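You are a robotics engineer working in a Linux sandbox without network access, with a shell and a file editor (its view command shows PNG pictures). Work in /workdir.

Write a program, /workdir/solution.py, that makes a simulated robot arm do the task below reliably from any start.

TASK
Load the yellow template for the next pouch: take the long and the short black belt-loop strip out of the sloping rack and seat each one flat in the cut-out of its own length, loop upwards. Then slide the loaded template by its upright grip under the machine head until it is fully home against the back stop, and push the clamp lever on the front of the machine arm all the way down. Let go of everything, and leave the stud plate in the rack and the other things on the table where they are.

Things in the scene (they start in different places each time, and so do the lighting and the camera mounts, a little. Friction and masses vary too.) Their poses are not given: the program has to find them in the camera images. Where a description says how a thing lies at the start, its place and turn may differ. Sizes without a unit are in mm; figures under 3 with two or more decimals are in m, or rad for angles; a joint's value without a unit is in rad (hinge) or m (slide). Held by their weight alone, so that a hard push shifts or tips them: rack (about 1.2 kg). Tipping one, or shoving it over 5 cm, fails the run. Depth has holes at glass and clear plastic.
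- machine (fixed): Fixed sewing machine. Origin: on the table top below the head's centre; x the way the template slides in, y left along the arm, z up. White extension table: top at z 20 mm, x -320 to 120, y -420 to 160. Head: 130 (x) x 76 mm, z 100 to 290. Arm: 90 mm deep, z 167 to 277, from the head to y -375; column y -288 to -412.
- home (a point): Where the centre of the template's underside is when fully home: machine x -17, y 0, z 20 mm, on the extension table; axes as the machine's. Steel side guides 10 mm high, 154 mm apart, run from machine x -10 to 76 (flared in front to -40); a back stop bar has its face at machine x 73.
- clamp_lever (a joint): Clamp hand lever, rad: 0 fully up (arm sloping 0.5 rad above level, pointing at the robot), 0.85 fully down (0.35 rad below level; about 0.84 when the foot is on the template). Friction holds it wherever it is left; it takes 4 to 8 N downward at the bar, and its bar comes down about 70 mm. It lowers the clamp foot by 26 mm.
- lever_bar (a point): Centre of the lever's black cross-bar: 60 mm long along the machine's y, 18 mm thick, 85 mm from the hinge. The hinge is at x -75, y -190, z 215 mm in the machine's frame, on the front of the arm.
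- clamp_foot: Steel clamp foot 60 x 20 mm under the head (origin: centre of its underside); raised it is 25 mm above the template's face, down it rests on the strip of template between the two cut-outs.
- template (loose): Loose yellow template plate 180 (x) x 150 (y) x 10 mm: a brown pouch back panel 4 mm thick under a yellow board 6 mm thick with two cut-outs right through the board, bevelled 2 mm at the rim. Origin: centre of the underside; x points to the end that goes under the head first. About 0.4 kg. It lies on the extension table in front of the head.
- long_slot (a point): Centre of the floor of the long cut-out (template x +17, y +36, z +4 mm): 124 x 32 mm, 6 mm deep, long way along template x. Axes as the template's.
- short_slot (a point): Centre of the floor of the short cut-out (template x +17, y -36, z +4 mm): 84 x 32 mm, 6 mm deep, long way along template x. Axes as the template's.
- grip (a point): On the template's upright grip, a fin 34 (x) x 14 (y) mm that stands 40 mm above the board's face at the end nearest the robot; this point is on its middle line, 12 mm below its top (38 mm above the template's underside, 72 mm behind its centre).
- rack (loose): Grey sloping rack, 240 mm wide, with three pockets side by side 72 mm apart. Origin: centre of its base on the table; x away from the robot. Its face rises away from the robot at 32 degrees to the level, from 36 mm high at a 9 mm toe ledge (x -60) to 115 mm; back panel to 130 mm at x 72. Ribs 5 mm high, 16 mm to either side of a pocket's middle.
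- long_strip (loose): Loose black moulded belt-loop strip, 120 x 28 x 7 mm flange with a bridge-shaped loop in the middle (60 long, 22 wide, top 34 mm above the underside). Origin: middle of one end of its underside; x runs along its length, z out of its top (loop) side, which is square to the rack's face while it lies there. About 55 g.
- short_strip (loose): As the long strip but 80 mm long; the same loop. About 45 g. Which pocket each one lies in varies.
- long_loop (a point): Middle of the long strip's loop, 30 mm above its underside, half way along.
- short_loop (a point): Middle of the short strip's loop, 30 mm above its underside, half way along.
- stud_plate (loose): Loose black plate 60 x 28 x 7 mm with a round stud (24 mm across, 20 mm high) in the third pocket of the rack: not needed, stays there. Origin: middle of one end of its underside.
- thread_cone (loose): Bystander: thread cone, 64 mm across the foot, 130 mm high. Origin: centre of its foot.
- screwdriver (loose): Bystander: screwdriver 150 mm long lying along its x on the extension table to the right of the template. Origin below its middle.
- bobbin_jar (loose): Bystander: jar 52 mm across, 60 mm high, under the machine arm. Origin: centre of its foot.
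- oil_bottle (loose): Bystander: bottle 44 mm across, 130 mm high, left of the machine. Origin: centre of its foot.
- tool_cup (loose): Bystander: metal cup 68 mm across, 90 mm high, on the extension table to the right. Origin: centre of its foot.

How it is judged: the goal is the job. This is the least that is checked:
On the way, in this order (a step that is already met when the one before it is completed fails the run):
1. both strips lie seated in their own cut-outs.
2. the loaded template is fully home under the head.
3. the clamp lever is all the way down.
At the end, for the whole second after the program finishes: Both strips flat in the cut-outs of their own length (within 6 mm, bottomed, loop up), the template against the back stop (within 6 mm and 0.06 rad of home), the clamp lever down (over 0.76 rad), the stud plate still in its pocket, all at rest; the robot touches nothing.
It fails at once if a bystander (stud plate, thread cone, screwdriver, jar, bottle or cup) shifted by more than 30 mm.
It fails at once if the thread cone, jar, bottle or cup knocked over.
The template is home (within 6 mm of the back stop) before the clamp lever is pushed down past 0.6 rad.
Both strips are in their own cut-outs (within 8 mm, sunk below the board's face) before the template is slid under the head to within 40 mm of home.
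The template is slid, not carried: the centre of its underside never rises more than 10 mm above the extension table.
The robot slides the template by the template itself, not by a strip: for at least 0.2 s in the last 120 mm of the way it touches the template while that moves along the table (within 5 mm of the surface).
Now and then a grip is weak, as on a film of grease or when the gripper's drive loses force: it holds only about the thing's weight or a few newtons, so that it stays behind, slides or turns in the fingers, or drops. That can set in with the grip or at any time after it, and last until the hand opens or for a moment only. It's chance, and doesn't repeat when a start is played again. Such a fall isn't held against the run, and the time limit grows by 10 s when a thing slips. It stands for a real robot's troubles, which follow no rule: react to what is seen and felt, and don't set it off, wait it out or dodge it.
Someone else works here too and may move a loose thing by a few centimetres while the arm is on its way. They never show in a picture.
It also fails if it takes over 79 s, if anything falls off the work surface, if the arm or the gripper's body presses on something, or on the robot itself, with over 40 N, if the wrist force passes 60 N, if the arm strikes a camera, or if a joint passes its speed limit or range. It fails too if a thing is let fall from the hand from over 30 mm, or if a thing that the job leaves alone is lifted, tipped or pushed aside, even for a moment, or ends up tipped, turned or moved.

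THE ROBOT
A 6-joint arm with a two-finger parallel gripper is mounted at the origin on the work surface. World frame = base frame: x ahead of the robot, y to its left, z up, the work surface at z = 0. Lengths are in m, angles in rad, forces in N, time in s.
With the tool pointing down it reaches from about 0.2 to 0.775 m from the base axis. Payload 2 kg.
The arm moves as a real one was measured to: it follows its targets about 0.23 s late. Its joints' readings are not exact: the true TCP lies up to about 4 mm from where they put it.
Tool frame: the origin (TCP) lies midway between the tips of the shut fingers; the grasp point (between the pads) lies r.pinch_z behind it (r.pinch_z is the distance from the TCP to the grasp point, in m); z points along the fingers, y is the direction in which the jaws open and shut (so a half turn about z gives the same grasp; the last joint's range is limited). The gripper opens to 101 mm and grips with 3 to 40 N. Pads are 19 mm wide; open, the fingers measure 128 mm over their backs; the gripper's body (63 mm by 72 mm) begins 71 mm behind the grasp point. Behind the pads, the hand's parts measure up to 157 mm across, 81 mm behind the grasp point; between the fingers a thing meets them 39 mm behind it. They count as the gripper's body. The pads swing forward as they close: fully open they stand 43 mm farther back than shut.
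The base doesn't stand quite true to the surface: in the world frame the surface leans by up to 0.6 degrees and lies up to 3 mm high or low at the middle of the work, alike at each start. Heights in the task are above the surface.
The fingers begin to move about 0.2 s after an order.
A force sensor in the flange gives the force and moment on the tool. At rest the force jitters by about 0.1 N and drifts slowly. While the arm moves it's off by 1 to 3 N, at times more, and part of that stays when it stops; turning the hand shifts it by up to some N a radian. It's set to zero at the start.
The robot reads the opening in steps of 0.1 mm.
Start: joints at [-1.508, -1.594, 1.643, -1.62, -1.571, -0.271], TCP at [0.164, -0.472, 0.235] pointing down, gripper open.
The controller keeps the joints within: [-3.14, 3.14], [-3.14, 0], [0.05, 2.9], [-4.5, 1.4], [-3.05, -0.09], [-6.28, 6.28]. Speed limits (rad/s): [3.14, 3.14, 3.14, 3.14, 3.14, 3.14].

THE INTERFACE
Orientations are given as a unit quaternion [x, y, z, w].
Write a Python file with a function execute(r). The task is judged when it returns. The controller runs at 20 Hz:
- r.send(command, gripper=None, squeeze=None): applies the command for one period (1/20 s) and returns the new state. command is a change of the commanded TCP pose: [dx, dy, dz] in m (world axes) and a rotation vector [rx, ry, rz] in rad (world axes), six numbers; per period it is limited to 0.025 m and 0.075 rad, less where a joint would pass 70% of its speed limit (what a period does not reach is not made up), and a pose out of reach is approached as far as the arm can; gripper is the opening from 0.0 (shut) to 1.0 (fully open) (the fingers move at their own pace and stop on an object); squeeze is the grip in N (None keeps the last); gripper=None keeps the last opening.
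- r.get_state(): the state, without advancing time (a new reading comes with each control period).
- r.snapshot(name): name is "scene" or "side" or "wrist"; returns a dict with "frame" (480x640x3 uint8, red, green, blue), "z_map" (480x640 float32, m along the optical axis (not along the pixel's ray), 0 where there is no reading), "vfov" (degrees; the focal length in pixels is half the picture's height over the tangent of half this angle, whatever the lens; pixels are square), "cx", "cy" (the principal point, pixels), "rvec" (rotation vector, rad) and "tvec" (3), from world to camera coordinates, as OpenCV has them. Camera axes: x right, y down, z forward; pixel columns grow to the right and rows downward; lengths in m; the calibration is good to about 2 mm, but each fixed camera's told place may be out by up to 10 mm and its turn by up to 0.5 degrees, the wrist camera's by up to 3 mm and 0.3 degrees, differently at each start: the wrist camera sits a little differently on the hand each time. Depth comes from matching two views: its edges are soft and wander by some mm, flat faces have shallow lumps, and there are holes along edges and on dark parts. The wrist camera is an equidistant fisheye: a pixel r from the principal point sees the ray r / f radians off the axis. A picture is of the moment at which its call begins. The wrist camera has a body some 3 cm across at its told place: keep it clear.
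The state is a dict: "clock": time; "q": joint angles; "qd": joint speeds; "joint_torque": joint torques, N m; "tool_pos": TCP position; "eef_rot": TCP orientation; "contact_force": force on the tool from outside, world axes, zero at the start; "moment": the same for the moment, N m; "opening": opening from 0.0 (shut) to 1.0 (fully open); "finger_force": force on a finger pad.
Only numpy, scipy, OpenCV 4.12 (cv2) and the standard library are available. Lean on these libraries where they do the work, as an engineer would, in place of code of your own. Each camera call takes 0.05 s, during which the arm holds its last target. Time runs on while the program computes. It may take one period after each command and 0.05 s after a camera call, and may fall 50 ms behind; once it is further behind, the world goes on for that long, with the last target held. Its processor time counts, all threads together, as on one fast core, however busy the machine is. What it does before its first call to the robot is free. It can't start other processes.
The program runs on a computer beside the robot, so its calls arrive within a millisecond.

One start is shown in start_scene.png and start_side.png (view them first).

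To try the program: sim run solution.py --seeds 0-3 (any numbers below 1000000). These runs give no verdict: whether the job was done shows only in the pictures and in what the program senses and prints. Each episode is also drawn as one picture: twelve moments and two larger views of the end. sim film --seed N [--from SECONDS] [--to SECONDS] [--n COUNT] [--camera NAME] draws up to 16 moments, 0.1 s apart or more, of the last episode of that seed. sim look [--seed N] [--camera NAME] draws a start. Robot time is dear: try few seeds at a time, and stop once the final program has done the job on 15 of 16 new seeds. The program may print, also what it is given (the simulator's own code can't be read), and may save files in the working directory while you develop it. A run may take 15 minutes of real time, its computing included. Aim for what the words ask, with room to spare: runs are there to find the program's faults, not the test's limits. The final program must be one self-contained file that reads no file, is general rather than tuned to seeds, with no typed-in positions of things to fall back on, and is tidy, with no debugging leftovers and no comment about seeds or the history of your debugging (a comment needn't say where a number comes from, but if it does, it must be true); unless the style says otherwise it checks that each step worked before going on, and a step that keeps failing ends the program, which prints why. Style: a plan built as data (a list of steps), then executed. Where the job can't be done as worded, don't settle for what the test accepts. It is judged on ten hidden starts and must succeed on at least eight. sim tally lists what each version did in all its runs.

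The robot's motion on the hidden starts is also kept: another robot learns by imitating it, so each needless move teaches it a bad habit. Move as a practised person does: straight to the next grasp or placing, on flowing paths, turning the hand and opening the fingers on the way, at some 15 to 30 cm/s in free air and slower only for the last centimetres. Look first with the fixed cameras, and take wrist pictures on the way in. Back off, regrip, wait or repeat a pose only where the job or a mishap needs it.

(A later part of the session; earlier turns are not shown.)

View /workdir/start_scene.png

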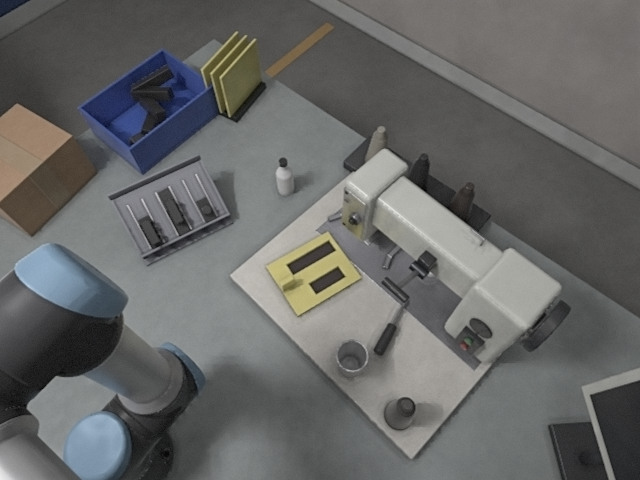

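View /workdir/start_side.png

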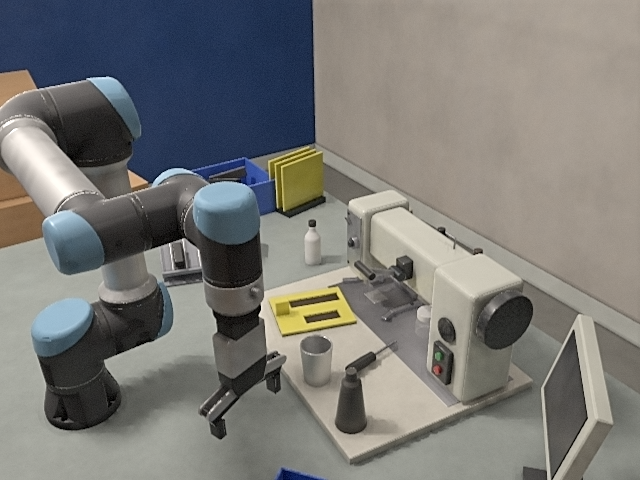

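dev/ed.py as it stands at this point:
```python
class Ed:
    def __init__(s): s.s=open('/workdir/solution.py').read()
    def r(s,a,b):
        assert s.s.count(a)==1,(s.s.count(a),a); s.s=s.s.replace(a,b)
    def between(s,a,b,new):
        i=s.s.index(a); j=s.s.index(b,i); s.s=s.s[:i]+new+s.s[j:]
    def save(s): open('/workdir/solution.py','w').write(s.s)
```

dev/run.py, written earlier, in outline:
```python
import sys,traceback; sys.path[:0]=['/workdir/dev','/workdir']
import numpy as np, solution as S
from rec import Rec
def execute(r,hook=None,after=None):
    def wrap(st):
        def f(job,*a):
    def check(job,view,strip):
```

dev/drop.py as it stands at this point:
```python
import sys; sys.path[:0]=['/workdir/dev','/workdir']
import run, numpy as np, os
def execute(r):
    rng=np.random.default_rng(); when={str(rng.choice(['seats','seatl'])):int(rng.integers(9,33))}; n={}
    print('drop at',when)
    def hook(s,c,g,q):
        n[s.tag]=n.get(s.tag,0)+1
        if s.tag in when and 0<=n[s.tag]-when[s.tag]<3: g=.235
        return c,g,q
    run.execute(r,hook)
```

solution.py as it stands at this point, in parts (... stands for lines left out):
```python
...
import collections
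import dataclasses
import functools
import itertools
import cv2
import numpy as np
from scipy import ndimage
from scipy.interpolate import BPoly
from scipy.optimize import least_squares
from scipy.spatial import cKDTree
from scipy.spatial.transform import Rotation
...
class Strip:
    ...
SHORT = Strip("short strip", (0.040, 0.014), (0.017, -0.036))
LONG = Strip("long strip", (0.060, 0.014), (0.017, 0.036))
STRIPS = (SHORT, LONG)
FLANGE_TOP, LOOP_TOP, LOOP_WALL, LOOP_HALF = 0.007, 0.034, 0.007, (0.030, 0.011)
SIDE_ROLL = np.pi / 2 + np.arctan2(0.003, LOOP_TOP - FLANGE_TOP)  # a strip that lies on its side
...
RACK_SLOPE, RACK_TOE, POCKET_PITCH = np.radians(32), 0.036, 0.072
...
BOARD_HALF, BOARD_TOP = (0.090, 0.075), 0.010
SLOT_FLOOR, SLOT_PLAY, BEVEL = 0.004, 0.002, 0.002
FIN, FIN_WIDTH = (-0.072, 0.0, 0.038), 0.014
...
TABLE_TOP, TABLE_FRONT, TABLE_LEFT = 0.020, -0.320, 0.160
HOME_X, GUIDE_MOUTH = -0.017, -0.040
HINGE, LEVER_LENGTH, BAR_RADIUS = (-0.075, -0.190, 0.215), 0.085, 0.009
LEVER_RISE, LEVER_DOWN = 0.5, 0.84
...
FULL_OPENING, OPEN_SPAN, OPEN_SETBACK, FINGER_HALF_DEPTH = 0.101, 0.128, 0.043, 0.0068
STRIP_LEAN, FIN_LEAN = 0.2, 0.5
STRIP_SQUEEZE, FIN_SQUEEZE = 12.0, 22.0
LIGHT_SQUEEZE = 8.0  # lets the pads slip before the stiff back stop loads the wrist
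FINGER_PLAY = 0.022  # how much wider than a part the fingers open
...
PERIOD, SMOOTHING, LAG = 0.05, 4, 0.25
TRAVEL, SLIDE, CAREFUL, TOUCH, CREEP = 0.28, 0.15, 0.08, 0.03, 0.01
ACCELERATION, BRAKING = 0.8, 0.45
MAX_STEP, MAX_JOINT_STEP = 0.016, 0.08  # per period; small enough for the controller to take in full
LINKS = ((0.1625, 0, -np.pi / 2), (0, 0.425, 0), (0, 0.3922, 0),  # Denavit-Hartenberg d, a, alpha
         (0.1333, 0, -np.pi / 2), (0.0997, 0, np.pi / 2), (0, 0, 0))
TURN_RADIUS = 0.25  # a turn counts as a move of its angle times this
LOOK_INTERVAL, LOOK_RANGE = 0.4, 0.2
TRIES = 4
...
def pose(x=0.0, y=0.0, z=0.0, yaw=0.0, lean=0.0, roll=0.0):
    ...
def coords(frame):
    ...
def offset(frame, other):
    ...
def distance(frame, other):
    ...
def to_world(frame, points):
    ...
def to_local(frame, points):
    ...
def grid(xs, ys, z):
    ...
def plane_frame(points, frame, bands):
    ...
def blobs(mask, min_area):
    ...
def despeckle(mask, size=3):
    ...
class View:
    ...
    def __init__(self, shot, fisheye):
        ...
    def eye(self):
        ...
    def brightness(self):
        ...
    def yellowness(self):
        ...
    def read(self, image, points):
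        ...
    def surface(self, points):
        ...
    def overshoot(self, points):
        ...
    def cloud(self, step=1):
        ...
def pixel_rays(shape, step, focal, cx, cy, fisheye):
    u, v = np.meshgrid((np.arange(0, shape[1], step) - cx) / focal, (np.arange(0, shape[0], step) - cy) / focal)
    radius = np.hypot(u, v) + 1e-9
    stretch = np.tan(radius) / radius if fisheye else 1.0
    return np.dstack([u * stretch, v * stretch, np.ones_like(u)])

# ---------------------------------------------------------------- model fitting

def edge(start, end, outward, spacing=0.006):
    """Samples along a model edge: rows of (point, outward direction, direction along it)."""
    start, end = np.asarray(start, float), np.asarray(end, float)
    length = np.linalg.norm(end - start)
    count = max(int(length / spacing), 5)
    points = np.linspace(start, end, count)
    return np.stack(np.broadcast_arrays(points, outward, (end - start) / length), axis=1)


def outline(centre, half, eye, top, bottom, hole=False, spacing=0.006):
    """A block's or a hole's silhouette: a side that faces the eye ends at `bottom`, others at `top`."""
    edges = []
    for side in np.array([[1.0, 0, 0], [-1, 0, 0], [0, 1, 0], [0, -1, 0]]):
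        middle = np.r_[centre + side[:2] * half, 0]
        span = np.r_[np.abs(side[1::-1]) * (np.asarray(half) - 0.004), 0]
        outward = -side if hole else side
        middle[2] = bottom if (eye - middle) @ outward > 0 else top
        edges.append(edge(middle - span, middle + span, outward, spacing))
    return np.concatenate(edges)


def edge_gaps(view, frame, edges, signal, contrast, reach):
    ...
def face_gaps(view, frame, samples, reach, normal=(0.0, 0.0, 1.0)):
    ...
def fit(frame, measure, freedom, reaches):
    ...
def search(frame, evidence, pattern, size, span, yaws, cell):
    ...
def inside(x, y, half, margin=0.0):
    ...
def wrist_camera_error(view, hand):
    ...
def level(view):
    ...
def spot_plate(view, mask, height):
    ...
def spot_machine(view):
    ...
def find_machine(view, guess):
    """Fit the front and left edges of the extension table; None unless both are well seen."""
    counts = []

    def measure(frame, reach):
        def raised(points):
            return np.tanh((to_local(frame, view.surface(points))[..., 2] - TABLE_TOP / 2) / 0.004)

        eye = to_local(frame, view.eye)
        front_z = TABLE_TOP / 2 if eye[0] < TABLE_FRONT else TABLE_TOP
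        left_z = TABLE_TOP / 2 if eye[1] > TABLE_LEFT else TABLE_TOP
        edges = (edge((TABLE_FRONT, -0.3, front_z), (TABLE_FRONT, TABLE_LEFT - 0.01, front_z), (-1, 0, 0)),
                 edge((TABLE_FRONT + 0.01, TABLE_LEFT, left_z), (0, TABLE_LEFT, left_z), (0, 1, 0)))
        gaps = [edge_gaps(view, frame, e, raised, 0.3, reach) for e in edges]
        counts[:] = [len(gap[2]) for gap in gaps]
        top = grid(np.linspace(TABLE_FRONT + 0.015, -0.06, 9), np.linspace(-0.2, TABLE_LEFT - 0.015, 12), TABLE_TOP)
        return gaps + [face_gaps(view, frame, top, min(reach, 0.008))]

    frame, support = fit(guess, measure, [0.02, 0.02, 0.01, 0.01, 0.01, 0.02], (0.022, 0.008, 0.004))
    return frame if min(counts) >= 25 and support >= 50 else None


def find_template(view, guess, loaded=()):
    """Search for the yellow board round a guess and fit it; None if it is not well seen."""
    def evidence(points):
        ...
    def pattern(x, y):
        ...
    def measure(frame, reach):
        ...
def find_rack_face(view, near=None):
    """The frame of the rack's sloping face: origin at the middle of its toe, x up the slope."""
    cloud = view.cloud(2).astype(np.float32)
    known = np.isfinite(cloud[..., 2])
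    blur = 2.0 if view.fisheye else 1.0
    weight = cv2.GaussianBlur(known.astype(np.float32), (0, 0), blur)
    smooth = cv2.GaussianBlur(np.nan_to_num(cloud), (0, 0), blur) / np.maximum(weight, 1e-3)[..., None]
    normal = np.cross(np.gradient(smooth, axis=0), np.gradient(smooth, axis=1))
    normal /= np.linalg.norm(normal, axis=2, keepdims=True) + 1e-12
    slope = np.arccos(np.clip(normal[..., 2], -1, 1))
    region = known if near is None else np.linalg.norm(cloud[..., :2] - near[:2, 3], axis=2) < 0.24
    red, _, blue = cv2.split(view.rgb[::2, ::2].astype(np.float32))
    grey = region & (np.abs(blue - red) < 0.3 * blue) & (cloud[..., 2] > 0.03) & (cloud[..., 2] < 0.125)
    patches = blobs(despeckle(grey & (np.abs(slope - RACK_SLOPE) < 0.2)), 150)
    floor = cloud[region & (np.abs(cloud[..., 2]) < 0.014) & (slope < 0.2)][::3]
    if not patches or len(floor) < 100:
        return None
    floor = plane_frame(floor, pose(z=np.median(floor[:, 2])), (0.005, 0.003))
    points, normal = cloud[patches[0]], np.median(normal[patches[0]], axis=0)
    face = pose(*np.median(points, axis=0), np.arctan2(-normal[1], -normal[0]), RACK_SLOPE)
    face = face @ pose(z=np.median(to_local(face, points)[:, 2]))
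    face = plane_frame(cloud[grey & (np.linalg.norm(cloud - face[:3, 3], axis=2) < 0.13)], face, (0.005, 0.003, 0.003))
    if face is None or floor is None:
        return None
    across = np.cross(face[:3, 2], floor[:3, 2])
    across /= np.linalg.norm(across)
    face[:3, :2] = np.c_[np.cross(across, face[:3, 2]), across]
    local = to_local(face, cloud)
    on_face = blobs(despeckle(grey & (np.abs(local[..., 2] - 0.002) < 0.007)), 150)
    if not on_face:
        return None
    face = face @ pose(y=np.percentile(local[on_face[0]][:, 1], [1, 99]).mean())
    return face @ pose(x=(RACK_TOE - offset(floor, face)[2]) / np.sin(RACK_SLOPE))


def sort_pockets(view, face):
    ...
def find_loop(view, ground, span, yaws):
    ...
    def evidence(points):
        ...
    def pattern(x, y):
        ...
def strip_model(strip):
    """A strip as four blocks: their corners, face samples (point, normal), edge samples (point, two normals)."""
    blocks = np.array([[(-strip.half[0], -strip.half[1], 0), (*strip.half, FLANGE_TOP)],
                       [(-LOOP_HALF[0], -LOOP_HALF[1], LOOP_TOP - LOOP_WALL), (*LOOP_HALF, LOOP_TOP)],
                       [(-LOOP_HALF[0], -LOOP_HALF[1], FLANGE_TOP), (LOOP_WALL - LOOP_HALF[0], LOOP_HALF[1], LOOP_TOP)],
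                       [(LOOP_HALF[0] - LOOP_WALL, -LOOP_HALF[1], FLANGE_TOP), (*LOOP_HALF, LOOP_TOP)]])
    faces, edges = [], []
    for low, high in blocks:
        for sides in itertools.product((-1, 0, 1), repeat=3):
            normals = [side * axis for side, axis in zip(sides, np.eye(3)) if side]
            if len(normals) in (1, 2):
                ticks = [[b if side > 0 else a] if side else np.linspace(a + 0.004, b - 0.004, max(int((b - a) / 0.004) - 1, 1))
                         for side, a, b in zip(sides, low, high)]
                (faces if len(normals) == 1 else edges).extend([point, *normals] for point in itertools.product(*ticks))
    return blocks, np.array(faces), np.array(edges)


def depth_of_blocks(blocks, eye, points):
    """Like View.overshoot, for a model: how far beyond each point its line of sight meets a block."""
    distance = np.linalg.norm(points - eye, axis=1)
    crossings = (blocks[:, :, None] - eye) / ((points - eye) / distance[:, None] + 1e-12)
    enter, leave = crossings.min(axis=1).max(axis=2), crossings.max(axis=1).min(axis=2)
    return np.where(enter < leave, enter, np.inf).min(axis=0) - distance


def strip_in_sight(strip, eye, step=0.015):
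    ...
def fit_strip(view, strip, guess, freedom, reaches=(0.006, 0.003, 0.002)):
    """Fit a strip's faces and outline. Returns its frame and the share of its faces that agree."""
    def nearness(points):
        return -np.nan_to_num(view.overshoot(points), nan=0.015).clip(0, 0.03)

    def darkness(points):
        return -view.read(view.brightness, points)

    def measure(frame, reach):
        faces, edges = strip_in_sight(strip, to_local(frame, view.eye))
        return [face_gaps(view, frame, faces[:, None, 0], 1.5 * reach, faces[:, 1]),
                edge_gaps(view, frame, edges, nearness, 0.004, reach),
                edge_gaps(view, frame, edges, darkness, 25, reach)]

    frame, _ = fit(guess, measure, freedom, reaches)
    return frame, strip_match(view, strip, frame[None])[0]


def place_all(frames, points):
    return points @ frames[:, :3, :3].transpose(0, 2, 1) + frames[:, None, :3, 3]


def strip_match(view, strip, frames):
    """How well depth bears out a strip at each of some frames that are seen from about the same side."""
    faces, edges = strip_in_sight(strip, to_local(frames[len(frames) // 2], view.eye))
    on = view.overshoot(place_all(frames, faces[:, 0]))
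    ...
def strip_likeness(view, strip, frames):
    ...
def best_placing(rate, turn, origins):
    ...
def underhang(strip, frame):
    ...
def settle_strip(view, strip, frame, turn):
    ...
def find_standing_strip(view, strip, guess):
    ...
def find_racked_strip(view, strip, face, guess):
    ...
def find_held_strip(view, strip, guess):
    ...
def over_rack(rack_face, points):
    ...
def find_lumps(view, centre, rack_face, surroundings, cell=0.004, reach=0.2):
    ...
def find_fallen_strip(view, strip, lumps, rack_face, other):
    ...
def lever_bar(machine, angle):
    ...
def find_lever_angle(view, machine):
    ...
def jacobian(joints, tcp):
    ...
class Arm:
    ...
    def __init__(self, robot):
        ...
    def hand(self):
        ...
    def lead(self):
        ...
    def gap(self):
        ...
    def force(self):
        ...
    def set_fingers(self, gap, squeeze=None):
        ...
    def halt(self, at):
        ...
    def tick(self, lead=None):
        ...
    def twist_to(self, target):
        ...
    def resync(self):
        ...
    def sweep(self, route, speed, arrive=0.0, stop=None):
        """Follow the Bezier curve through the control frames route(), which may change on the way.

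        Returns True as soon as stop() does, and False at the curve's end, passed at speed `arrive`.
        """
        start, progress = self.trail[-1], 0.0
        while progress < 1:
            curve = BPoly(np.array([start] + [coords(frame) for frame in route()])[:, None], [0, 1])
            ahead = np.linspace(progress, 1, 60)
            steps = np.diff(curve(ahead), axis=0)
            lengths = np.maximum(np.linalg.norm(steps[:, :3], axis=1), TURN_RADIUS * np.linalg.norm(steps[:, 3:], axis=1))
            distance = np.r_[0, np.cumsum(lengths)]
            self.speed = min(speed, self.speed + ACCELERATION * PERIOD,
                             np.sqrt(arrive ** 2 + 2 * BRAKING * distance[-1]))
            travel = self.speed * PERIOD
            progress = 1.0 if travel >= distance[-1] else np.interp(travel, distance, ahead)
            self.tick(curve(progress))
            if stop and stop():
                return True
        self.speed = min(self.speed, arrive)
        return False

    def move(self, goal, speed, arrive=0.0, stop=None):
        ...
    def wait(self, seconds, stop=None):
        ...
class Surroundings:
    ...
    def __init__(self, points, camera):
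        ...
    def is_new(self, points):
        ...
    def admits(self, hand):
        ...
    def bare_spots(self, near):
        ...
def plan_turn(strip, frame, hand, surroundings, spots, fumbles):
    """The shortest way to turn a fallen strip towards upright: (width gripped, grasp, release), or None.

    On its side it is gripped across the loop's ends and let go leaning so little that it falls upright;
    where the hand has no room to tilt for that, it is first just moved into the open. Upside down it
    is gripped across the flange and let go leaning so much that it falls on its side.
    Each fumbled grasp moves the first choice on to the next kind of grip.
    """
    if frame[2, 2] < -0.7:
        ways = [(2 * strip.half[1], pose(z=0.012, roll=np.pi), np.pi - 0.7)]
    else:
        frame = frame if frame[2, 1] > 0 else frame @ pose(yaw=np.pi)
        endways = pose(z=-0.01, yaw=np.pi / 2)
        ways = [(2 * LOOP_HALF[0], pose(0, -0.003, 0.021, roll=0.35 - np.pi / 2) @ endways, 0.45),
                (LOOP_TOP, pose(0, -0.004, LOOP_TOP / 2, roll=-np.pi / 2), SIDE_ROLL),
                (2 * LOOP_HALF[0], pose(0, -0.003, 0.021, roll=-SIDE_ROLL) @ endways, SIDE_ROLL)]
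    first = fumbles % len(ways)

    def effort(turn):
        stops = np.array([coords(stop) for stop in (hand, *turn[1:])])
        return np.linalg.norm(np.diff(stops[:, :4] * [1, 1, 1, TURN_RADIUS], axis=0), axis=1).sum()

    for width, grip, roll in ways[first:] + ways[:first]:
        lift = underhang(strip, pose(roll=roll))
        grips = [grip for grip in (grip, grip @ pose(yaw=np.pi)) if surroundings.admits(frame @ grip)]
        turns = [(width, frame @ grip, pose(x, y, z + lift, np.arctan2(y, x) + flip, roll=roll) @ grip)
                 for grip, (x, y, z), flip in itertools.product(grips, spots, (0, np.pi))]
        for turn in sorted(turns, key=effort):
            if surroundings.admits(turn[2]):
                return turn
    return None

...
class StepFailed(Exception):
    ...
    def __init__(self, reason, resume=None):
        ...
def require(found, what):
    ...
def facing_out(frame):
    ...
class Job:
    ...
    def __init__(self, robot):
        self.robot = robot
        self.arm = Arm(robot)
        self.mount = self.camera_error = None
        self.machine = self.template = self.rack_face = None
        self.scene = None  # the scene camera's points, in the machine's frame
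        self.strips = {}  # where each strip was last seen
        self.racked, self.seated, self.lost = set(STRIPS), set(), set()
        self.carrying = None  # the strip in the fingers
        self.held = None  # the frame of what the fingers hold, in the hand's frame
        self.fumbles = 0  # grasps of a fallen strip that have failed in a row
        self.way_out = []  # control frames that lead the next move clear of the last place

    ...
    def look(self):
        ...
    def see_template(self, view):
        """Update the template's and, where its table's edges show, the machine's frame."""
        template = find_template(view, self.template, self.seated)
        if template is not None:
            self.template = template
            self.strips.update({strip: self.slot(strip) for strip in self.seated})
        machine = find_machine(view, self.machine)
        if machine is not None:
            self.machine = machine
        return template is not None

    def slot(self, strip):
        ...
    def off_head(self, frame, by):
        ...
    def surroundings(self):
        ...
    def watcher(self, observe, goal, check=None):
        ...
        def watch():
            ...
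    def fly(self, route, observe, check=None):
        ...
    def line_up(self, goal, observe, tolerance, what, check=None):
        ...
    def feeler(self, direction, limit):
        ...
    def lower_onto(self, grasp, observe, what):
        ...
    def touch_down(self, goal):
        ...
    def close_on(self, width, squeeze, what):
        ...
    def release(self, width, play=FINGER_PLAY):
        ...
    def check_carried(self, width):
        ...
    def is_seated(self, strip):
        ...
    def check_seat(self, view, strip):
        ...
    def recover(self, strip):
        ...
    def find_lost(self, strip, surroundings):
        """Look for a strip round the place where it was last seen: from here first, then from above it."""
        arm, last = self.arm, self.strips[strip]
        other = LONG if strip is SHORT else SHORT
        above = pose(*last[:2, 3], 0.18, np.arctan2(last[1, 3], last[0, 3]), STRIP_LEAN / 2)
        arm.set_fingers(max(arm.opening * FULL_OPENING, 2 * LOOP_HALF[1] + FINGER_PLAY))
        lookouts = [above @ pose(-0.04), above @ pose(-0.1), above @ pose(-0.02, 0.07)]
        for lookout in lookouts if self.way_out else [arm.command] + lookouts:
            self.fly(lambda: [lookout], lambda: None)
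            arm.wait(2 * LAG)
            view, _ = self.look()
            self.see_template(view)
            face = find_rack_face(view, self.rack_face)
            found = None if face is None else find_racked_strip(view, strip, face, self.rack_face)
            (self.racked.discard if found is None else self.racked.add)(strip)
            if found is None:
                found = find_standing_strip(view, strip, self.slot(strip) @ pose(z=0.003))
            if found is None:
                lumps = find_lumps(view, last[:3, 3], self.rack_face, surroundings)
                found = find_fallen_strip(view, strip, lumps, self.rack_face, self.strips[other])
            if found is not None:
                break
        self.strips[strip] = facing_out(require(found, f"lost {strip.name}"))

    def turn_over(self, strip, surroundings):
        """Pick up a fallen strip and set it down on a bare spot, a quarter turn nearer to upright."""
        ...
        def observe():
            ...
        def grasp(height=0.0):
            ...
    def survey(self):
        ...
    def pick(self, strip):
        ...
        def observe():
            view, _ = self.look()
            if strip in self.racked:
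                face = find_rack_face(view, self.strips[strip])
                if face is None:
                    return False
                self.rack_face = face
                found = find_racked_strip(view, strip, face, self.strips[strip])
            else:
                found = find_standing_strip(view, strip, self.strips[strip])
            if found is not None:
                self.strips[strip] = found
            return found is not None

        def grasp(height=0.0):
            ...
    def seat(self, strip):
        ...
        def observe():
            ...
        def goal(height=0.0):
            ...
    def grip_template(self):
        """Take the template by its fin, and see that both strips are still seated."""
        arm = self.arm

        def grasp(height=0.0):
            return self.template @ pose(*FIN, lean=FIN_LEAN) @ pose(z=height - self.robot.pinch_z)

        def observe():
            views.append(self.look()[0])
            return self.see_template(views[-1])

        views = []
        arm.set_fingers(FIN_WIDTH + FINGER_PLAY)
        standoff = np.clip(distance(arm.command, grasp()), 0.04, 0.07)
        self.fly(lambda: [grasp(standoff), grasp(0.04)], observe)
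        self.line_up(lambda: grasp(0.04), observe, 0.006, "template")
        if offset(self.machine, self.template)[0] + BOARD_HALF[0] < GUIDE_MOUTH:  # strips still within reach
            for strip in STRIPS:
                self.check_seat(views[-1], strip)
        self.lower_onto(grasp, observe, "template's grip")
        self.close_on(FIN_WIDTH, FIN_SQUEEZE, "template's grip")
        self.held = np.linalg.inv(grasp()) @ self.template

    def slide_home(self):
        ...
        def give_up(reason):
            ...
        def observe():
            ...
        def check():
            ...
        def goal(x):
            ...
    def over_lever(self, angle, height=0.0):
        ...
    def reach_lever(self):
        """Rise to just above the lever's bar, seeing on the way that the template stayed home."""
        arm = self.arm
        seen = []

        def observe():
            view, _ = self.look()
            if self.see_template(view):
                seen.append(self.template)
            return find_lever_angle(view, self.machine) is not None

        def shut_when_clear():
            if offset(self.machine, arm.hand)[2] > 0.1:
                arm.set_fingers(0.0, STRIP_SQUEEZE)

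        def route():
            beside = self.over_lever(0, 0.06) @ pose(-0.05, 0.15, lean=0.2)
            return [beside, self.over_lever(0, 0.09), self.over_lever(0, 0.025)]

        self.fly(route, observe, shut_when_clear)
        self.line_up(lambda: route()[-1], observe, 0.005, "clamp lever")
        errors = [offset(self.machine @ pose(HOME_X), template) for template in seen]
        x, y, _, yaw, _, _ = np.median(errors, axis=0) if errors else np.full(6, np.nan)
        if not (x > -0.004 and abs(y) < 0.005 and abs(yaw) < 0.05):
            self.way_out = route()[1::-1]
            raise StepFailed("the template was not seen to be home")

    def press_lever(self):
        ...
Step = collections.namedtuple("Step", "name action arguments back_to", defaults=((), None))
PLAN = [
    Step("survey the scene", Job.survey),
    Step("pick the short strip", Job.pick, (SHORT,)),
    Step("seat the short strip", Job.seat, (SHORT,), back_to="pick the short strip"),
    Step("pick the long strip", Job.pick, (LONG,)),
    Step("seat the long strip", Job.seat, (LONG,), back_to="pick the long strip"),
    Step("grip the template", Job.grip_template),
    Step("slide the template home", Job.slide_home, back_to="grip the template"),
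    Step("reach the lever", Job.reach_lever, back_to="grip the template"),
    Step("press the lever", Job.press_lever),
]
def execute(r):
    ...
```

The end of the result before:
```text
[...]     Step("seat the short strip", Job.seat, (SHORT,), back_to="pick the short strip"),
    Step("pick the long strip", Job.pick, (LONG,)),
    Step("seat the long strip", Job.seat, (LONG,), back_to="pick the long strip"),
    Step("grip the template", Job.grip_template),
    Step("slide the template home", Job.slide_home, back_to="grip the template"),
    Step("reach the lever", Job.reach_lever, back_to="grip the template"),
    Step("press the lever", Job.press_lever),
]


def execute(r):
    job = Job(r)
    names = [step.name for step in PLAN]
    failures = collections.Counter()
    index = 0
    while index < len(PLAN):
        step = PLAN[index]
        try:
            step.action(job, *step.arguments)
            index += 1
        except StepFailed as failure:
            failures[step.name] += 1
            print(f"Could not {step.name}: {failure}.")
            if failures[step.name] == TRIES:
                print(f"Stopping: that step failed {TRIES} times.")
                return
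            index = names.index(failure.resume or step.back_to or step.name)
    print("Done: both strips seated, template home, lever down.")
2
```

```bash
cd /workdir/dev; python3 - <<'E'
from ed import Ed
e=Ed()
e.r('(0.022, 0.008, 0.004))','(0.035, 0.012, 0.004))')
e.r('''    grey = region & (np.abs(blue - red) < 0.3 * blue) & (cloud[..., 2] > 0.03) & (cloud[..., 2] < 0.125)''','''    grey = region & (red > 0.65 * blue) & (cloud[..., 2] > 0.03) & (cloud[..., 2] < 0.125)  # not the blue bin''')
e.r('''            self.machine = machine
        return template''','''            self.machine, self.machine_confirmed = machine, True
        return template''')
e.r('''        self.scene = None  #''','''        self.machine_confirmed = False  # whether the wrist camera has fitted it yet
        self.scene = None  #''')
e.r('return self.see_template(views[-1])','return self.see_template(views[-1]) and self.machine_confirmed')
e.r('0.006, "template")','0.006, "template and the machine")')
e.r('for template in seen]','for template in seen[-3:]]')
e.r('''    distance = np.linalg.norm(points - eye, axis=1)
    crossings = (blocks[:, :, None] - eye) / ((points - eye) / distance[:, None] + 1e-12)''','''    ranges = np.linalg.norm(points - eye, axis=1)
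    crossings = (blocks[:, :, None] - eye) / ((points - eye) / ranges[:, None] + 1e-12)''')
e.r('.min(axis=0) - distance','.min(axis=0) - ranges')
e.r('''            lengths = np.maximum(np.linalg.norm(steps[:, :3], axis=1), TURN_RADIUS * np.linalg.norm(steps[:, 3:], axis=1))
            distance = np.r_[0, np.cumsum(lengths)]''','''            shifts, turns = np.linalg.norm(steps[:, :3], axis=1), np.linalg.norm(steps[:, 3:], axis=1)
            arc = np.r_[0, np.cumsum(np.maximum(shifts, TURN_RADIUS * turns))]''')
e.r('''ACCELERATION * PERIOD,
                             np.sqrt(arrive ** 2 + 2 * BRAKING * distance[-1]))''','''ACCELERATION * PERIOD, np.sqrt(arrive ** 2 + 2 * BRAKING * arc[-1]))''')
e.r('travel >= distance[-1] else np.interp(travel, distance, ahead)','travel >= arc[-1] else np.interp(travel, arc, ahead)')
e.r('''                ticks = [[b if side > 0 else a] if side else np.linspace(a + 0.004, b - 0.004, max(int((b - a) / 0.004) - 1, 1))
                         for side, a, b in zip(sides, low, high)]
                (faces if len(normals) == 1 else edges).extend([point, *normals] for point in itertools.product(*ticks))''','''                points = itertools.product(*map(ticks, sides, low, high))
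                (faces if len(normals) == 1 else edges).extend([point, *normals] for point in points)''')
e.r('''edge samples (point, two normals)."""
''','''edge samples (point, two normals)."""
    def ticks(side, low, high):
        if side:
            return [high if side > 0 else low]
        return np.linspace(low + 0.004, high - 0.004, max(int((high - low) / 0.004) - 1, 1))

''')
e.r('Returns its frame and the share of its faces that agree.','Returns its frame and its strip_match.')
e.r('''            (self.racked.discard if found is None else self.racked.add)(strip)
            if found is None:
                found = find_standing_strip(view, strip, self.slot(strip) @ pose(z=0.003))
''','''            if found is not None:
                self.racked.add(strip)
                break
            self.racked.discard(strip)
            found = find_standing_strip(view, strip, self.slot(strip) @ pose(z=0.003))
''')
e.r('''        grips = [grip for grip in (grip, grip @ pose(yaw=np.pi)) if surroundings.admits(frame @ grip)]
        turns = [(width, frame @ grip, pose(x, y, z + lift, np.arctan2(y, x) + flip, roll=roll) @ grip)
                 for grip, (x, y, z), flip in itertools.product(grips, spots, (0, np.pi))]''','''        holds = [hold for hold in (grip, grip @ pose(yaw=np.pi)) if surroundings.admits(frame @ hold)]
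        turns = [(width, frame @ hold, pose(x, y, z + lift, np.arctan2(y, x) + flip, roll=roll) @ hold)
                 for hold, (x, y, z), flip in itertools.product(holds, spots, (0, np.pi))]''')
e.r('''        ways = [(2 * strip.half[1]''','''        ways = [(2 * strip.half[1]''')
e.r('''    if frame[2, 2] < -0.7:
''','''    # Each way is (width gripped, the hand in the strip's frame, the strip's roll when it is let go).
    if frame[2, 2] < -0.7:
''')
e.r('def edge(start, end, outward, spacing=0.006):','def edge(start, end, outward):')
e.r('int(length / spacing)','int(length / 0.006)')
e.r('hole=False, spacing=0.006):','hole=False):')
e.r('outward, spacing))','outward))')
e.r('def place_all(frames, points):\n','def place_all(frames, points):\n    """to_world for a stack of frames."""\n')
import re
e.s=re.sub(r'\n+(# -{64} [^\n]*)\n+',r'\n\n\n\1\n\n',e.s)
e.save()
E
cd ..; awk 'length>120' solution.py; python3 -m pyflakes solution.py 2>&1 | head; cat > dev/loose.py <<'E'
import sys; sys.path[:0]=['/workdir/dev','/workdir']
import run, numpy as np, solution as S
def execute(r):
    rng=np.random.default_rng(); w={t:(int(rng.integers(4,25)),int(rng.integers(4,25)),float(rng.uniform(.2165,.2178))) for t in('seats','seatl')}; n={}
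    print(w)
    def hook(s,c,g,q):
        n[s.tag]=n.get(s.tag,0)+1
        if s.tag in w and 0<=n[s.tag]-w[s.tag][0]<w[s.tag][1] and g==0: g=w[s.tag][2]
        return c,g,q
    def after(job,tag):
        if tag[:4]=='seat': print('  held',(S.offset(np.linalg.inv(S.pose(z=.014,lean=.2)),job.held)*1000).round(1))
    run.execute(r,hook,after)
E
sim run dev/loose.py --seeds 18-21 | grep -v survey
```

```text
seed 18: ran (27.48 s, 0.08 s of it while the program computed)
  peaks (forces smoothed over 0.04 s; joint_speed as a share of its limit): {'wrist_N': 17.53, 'joint_speed': 0.4}
  printed:
    {'seats': (17, 19, 0.2168068213266097), 'seatl': (11, 12, 0.2174149479149182)}
    picks t=5.1 dF=4 ('moved', 5)
    WEAK 4
      held [ 0.6 -0.5 -0.8 -0.1 10.4  0.2]
    seats t=8.7 dF=9 (([ -0.8,  -1.8,   0.2,  -1.4, -12. , -47.2]), 'T', ([-155.,    8.,   48.]))
    pickl t=12.5 dF=6 ('moved', 5)
    WEAK 4
      held [ 0.1 -0.1 -1.  -0.1 -6.6  0.2]
    seatl t=16.2 dF=8 (([ -0.5,  -2.2,   0. ,   4.4,  -8.4, -71.8]), 'T', ([-155.,    9.,   47.]))
    grip t=18.6 dF=4 ('T', ([-151.,    6.,   44.]))
    slide t=20.9 dF=17 
    reach t=22.8 dF=3 
    press t=26.2 dF=17 
    Done: both strips seated, template home, lever down.
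    seatchecks [(0.83, 0.2), (0.82, 0.0), (0.83, -0.1)]
    saved /workdir/data/r4880
seed 19: ran (27.91 s, 0.11 s of it while the program computed)
  peaks (forces smoothed over 0.04 s; joint_speed as a share of its limit): {'wrist_N': 16.48, 'joint_speed': 0.4}
  printed:
    {'seats': (16, 8, 0.21758135174269636), 'seatl': (11, 12, 0.21757648539532287)}
    picks t=5.3 dF=4 ('moved', 16)
    WEAK 4
      held [ 0.5 -0.1 -0.5 -0.1  0.9  0.2]
    seats t=8.9 dF=6 (([ 0. ,  0. ,  0.4, -0.7, -0.4, -9.2]), 'T', ([-161.,    9.,    8.]))
    pickl t=12.7 dF=4 ('moved', 7)
    WEAK 4
      held [ 0.2 -0.  -0.8 -0.1  2.8  0.2]
    seatl t=16.5 dF=7 (([ -0.1,  -1. ,   0.4, -16. ,  -2.2, -28.1]), 'T', ([-162.,    9.,    7.]))
    grip t=18.9 dF=3 ('T', ([-175.,   15.,   23.]))
    slide t=21.4 dF=15 
    reach t=23.3 dF=3 
    press t=26.6 dF=16 
    Done: both strips seated, template home, lever down.
    seatchecks [(0.83, 0.4), (0.84, 0.4), (0.88, -0.4)]
    saved /workdir/data/r680
seed 20: ran (27.42 s, 0.07 s of it while the program computed)
  peaks (forces smoothed over 0.04 s; joint_speed as a share of its limit): {'wrist_N': 18.77, 'joint_speed': 0.43}
  printed:
    {'seats': (18, 22, 0.2175989810862312), 'seatl': (13, 12, 0.21702057761036822)}
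    picks t=4.8 dF=6 ('moved', 11)
    WEAK 3
      held [ 0.6 -0.7 -0.6 -0.1  6.1  0.1]
    seats t=8.4 dF=7 (([ -0.4,  -0.1,   0.3, -15. ,  -2.7,  -1. ]), 'T', ([-174.,  -17.,  281.]))
    pickl t=12.1 dF=6 ('moved', 1)
    WEAK 3
      held [ 0.2 -0.3 -0.8 -0.1 -5.   0.2]
    seatl t=15.6 dF=9 (([ -0.4,   0.3,   0.2, -13.1,  -3.3,   6.8]), 'T', ([-174.,  -17.,  279.]))
    grip t=18.0 dF=6 ('T', ([-171.,  -24.,  272.]))
    slide t=20.9 dF=17 
    reach t=22.8 dF=3 
    press t=26.1 dF=16 
    Done: both strips seated, template home, lever down.
    seatchecks [(0.85, 0.3), (0.88, 0.2), (0.89, -0.1)]
    saved /workdir/data/r3387
seed 21: ran (28.26 s, 0.16 s of it while the program computed)
  peaks (forces smoothed over 0.04 s; joint_speed as a share of its limit): {'wrist_N': 17.61, 'joint_speed': 0.39}
  printed:
    {'seats': (15, 19, 0.21775237542778347), 'seatl': (7, 14, 0.21754351385965914)}
    picks t=5.2 dF=5 ('moved', 5)
    WEAK 4
      held [ 0.4 -0.6 -0.7  0.  -2.   0.1]
    seats t=9.0 dF=8 (([ -0.4,  -1.7,   0.1,   4.6,  -2.1, -59.4]), 'T', ([-162.,   31., -208.]))
    pickl t=12.8 dF=4 ('moved', 2)
    WEAK 4
      held [ 0.8 -0.3 -0.6 -0.1 -2.4  0.2]
    seatl t=16.6 dF=7 (([ -0.1,  -1.5,   0.2,  -2.7,   1.6, -65.6]), 'T', ([-162.,   31., -209.]))
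    grip t=19.0 dF=4 ('T', ([-163.,   30., -217.]))
    slide t=21.7 dF=16 
    reach t=23.6 dF=3 
    press t=26.9 dF=18 
    Done: both strips seated, template home, lever down.
    seatchecks [(0.84, 0.1), (0.82, 0.2), (0.76, 0.1)]
    saved /workdir/data/r7366
seed 18 drawn, picture: /workdir/pics/film_48_18.png
seed 19 drawn, picture: /workdir/pics/film_48_19.png
seed 20 drawn, picture: /workdir/pics/film_48_20.png
seed 21 drawn, picture: /workdir/pics/film_48_21.png
4 run
```

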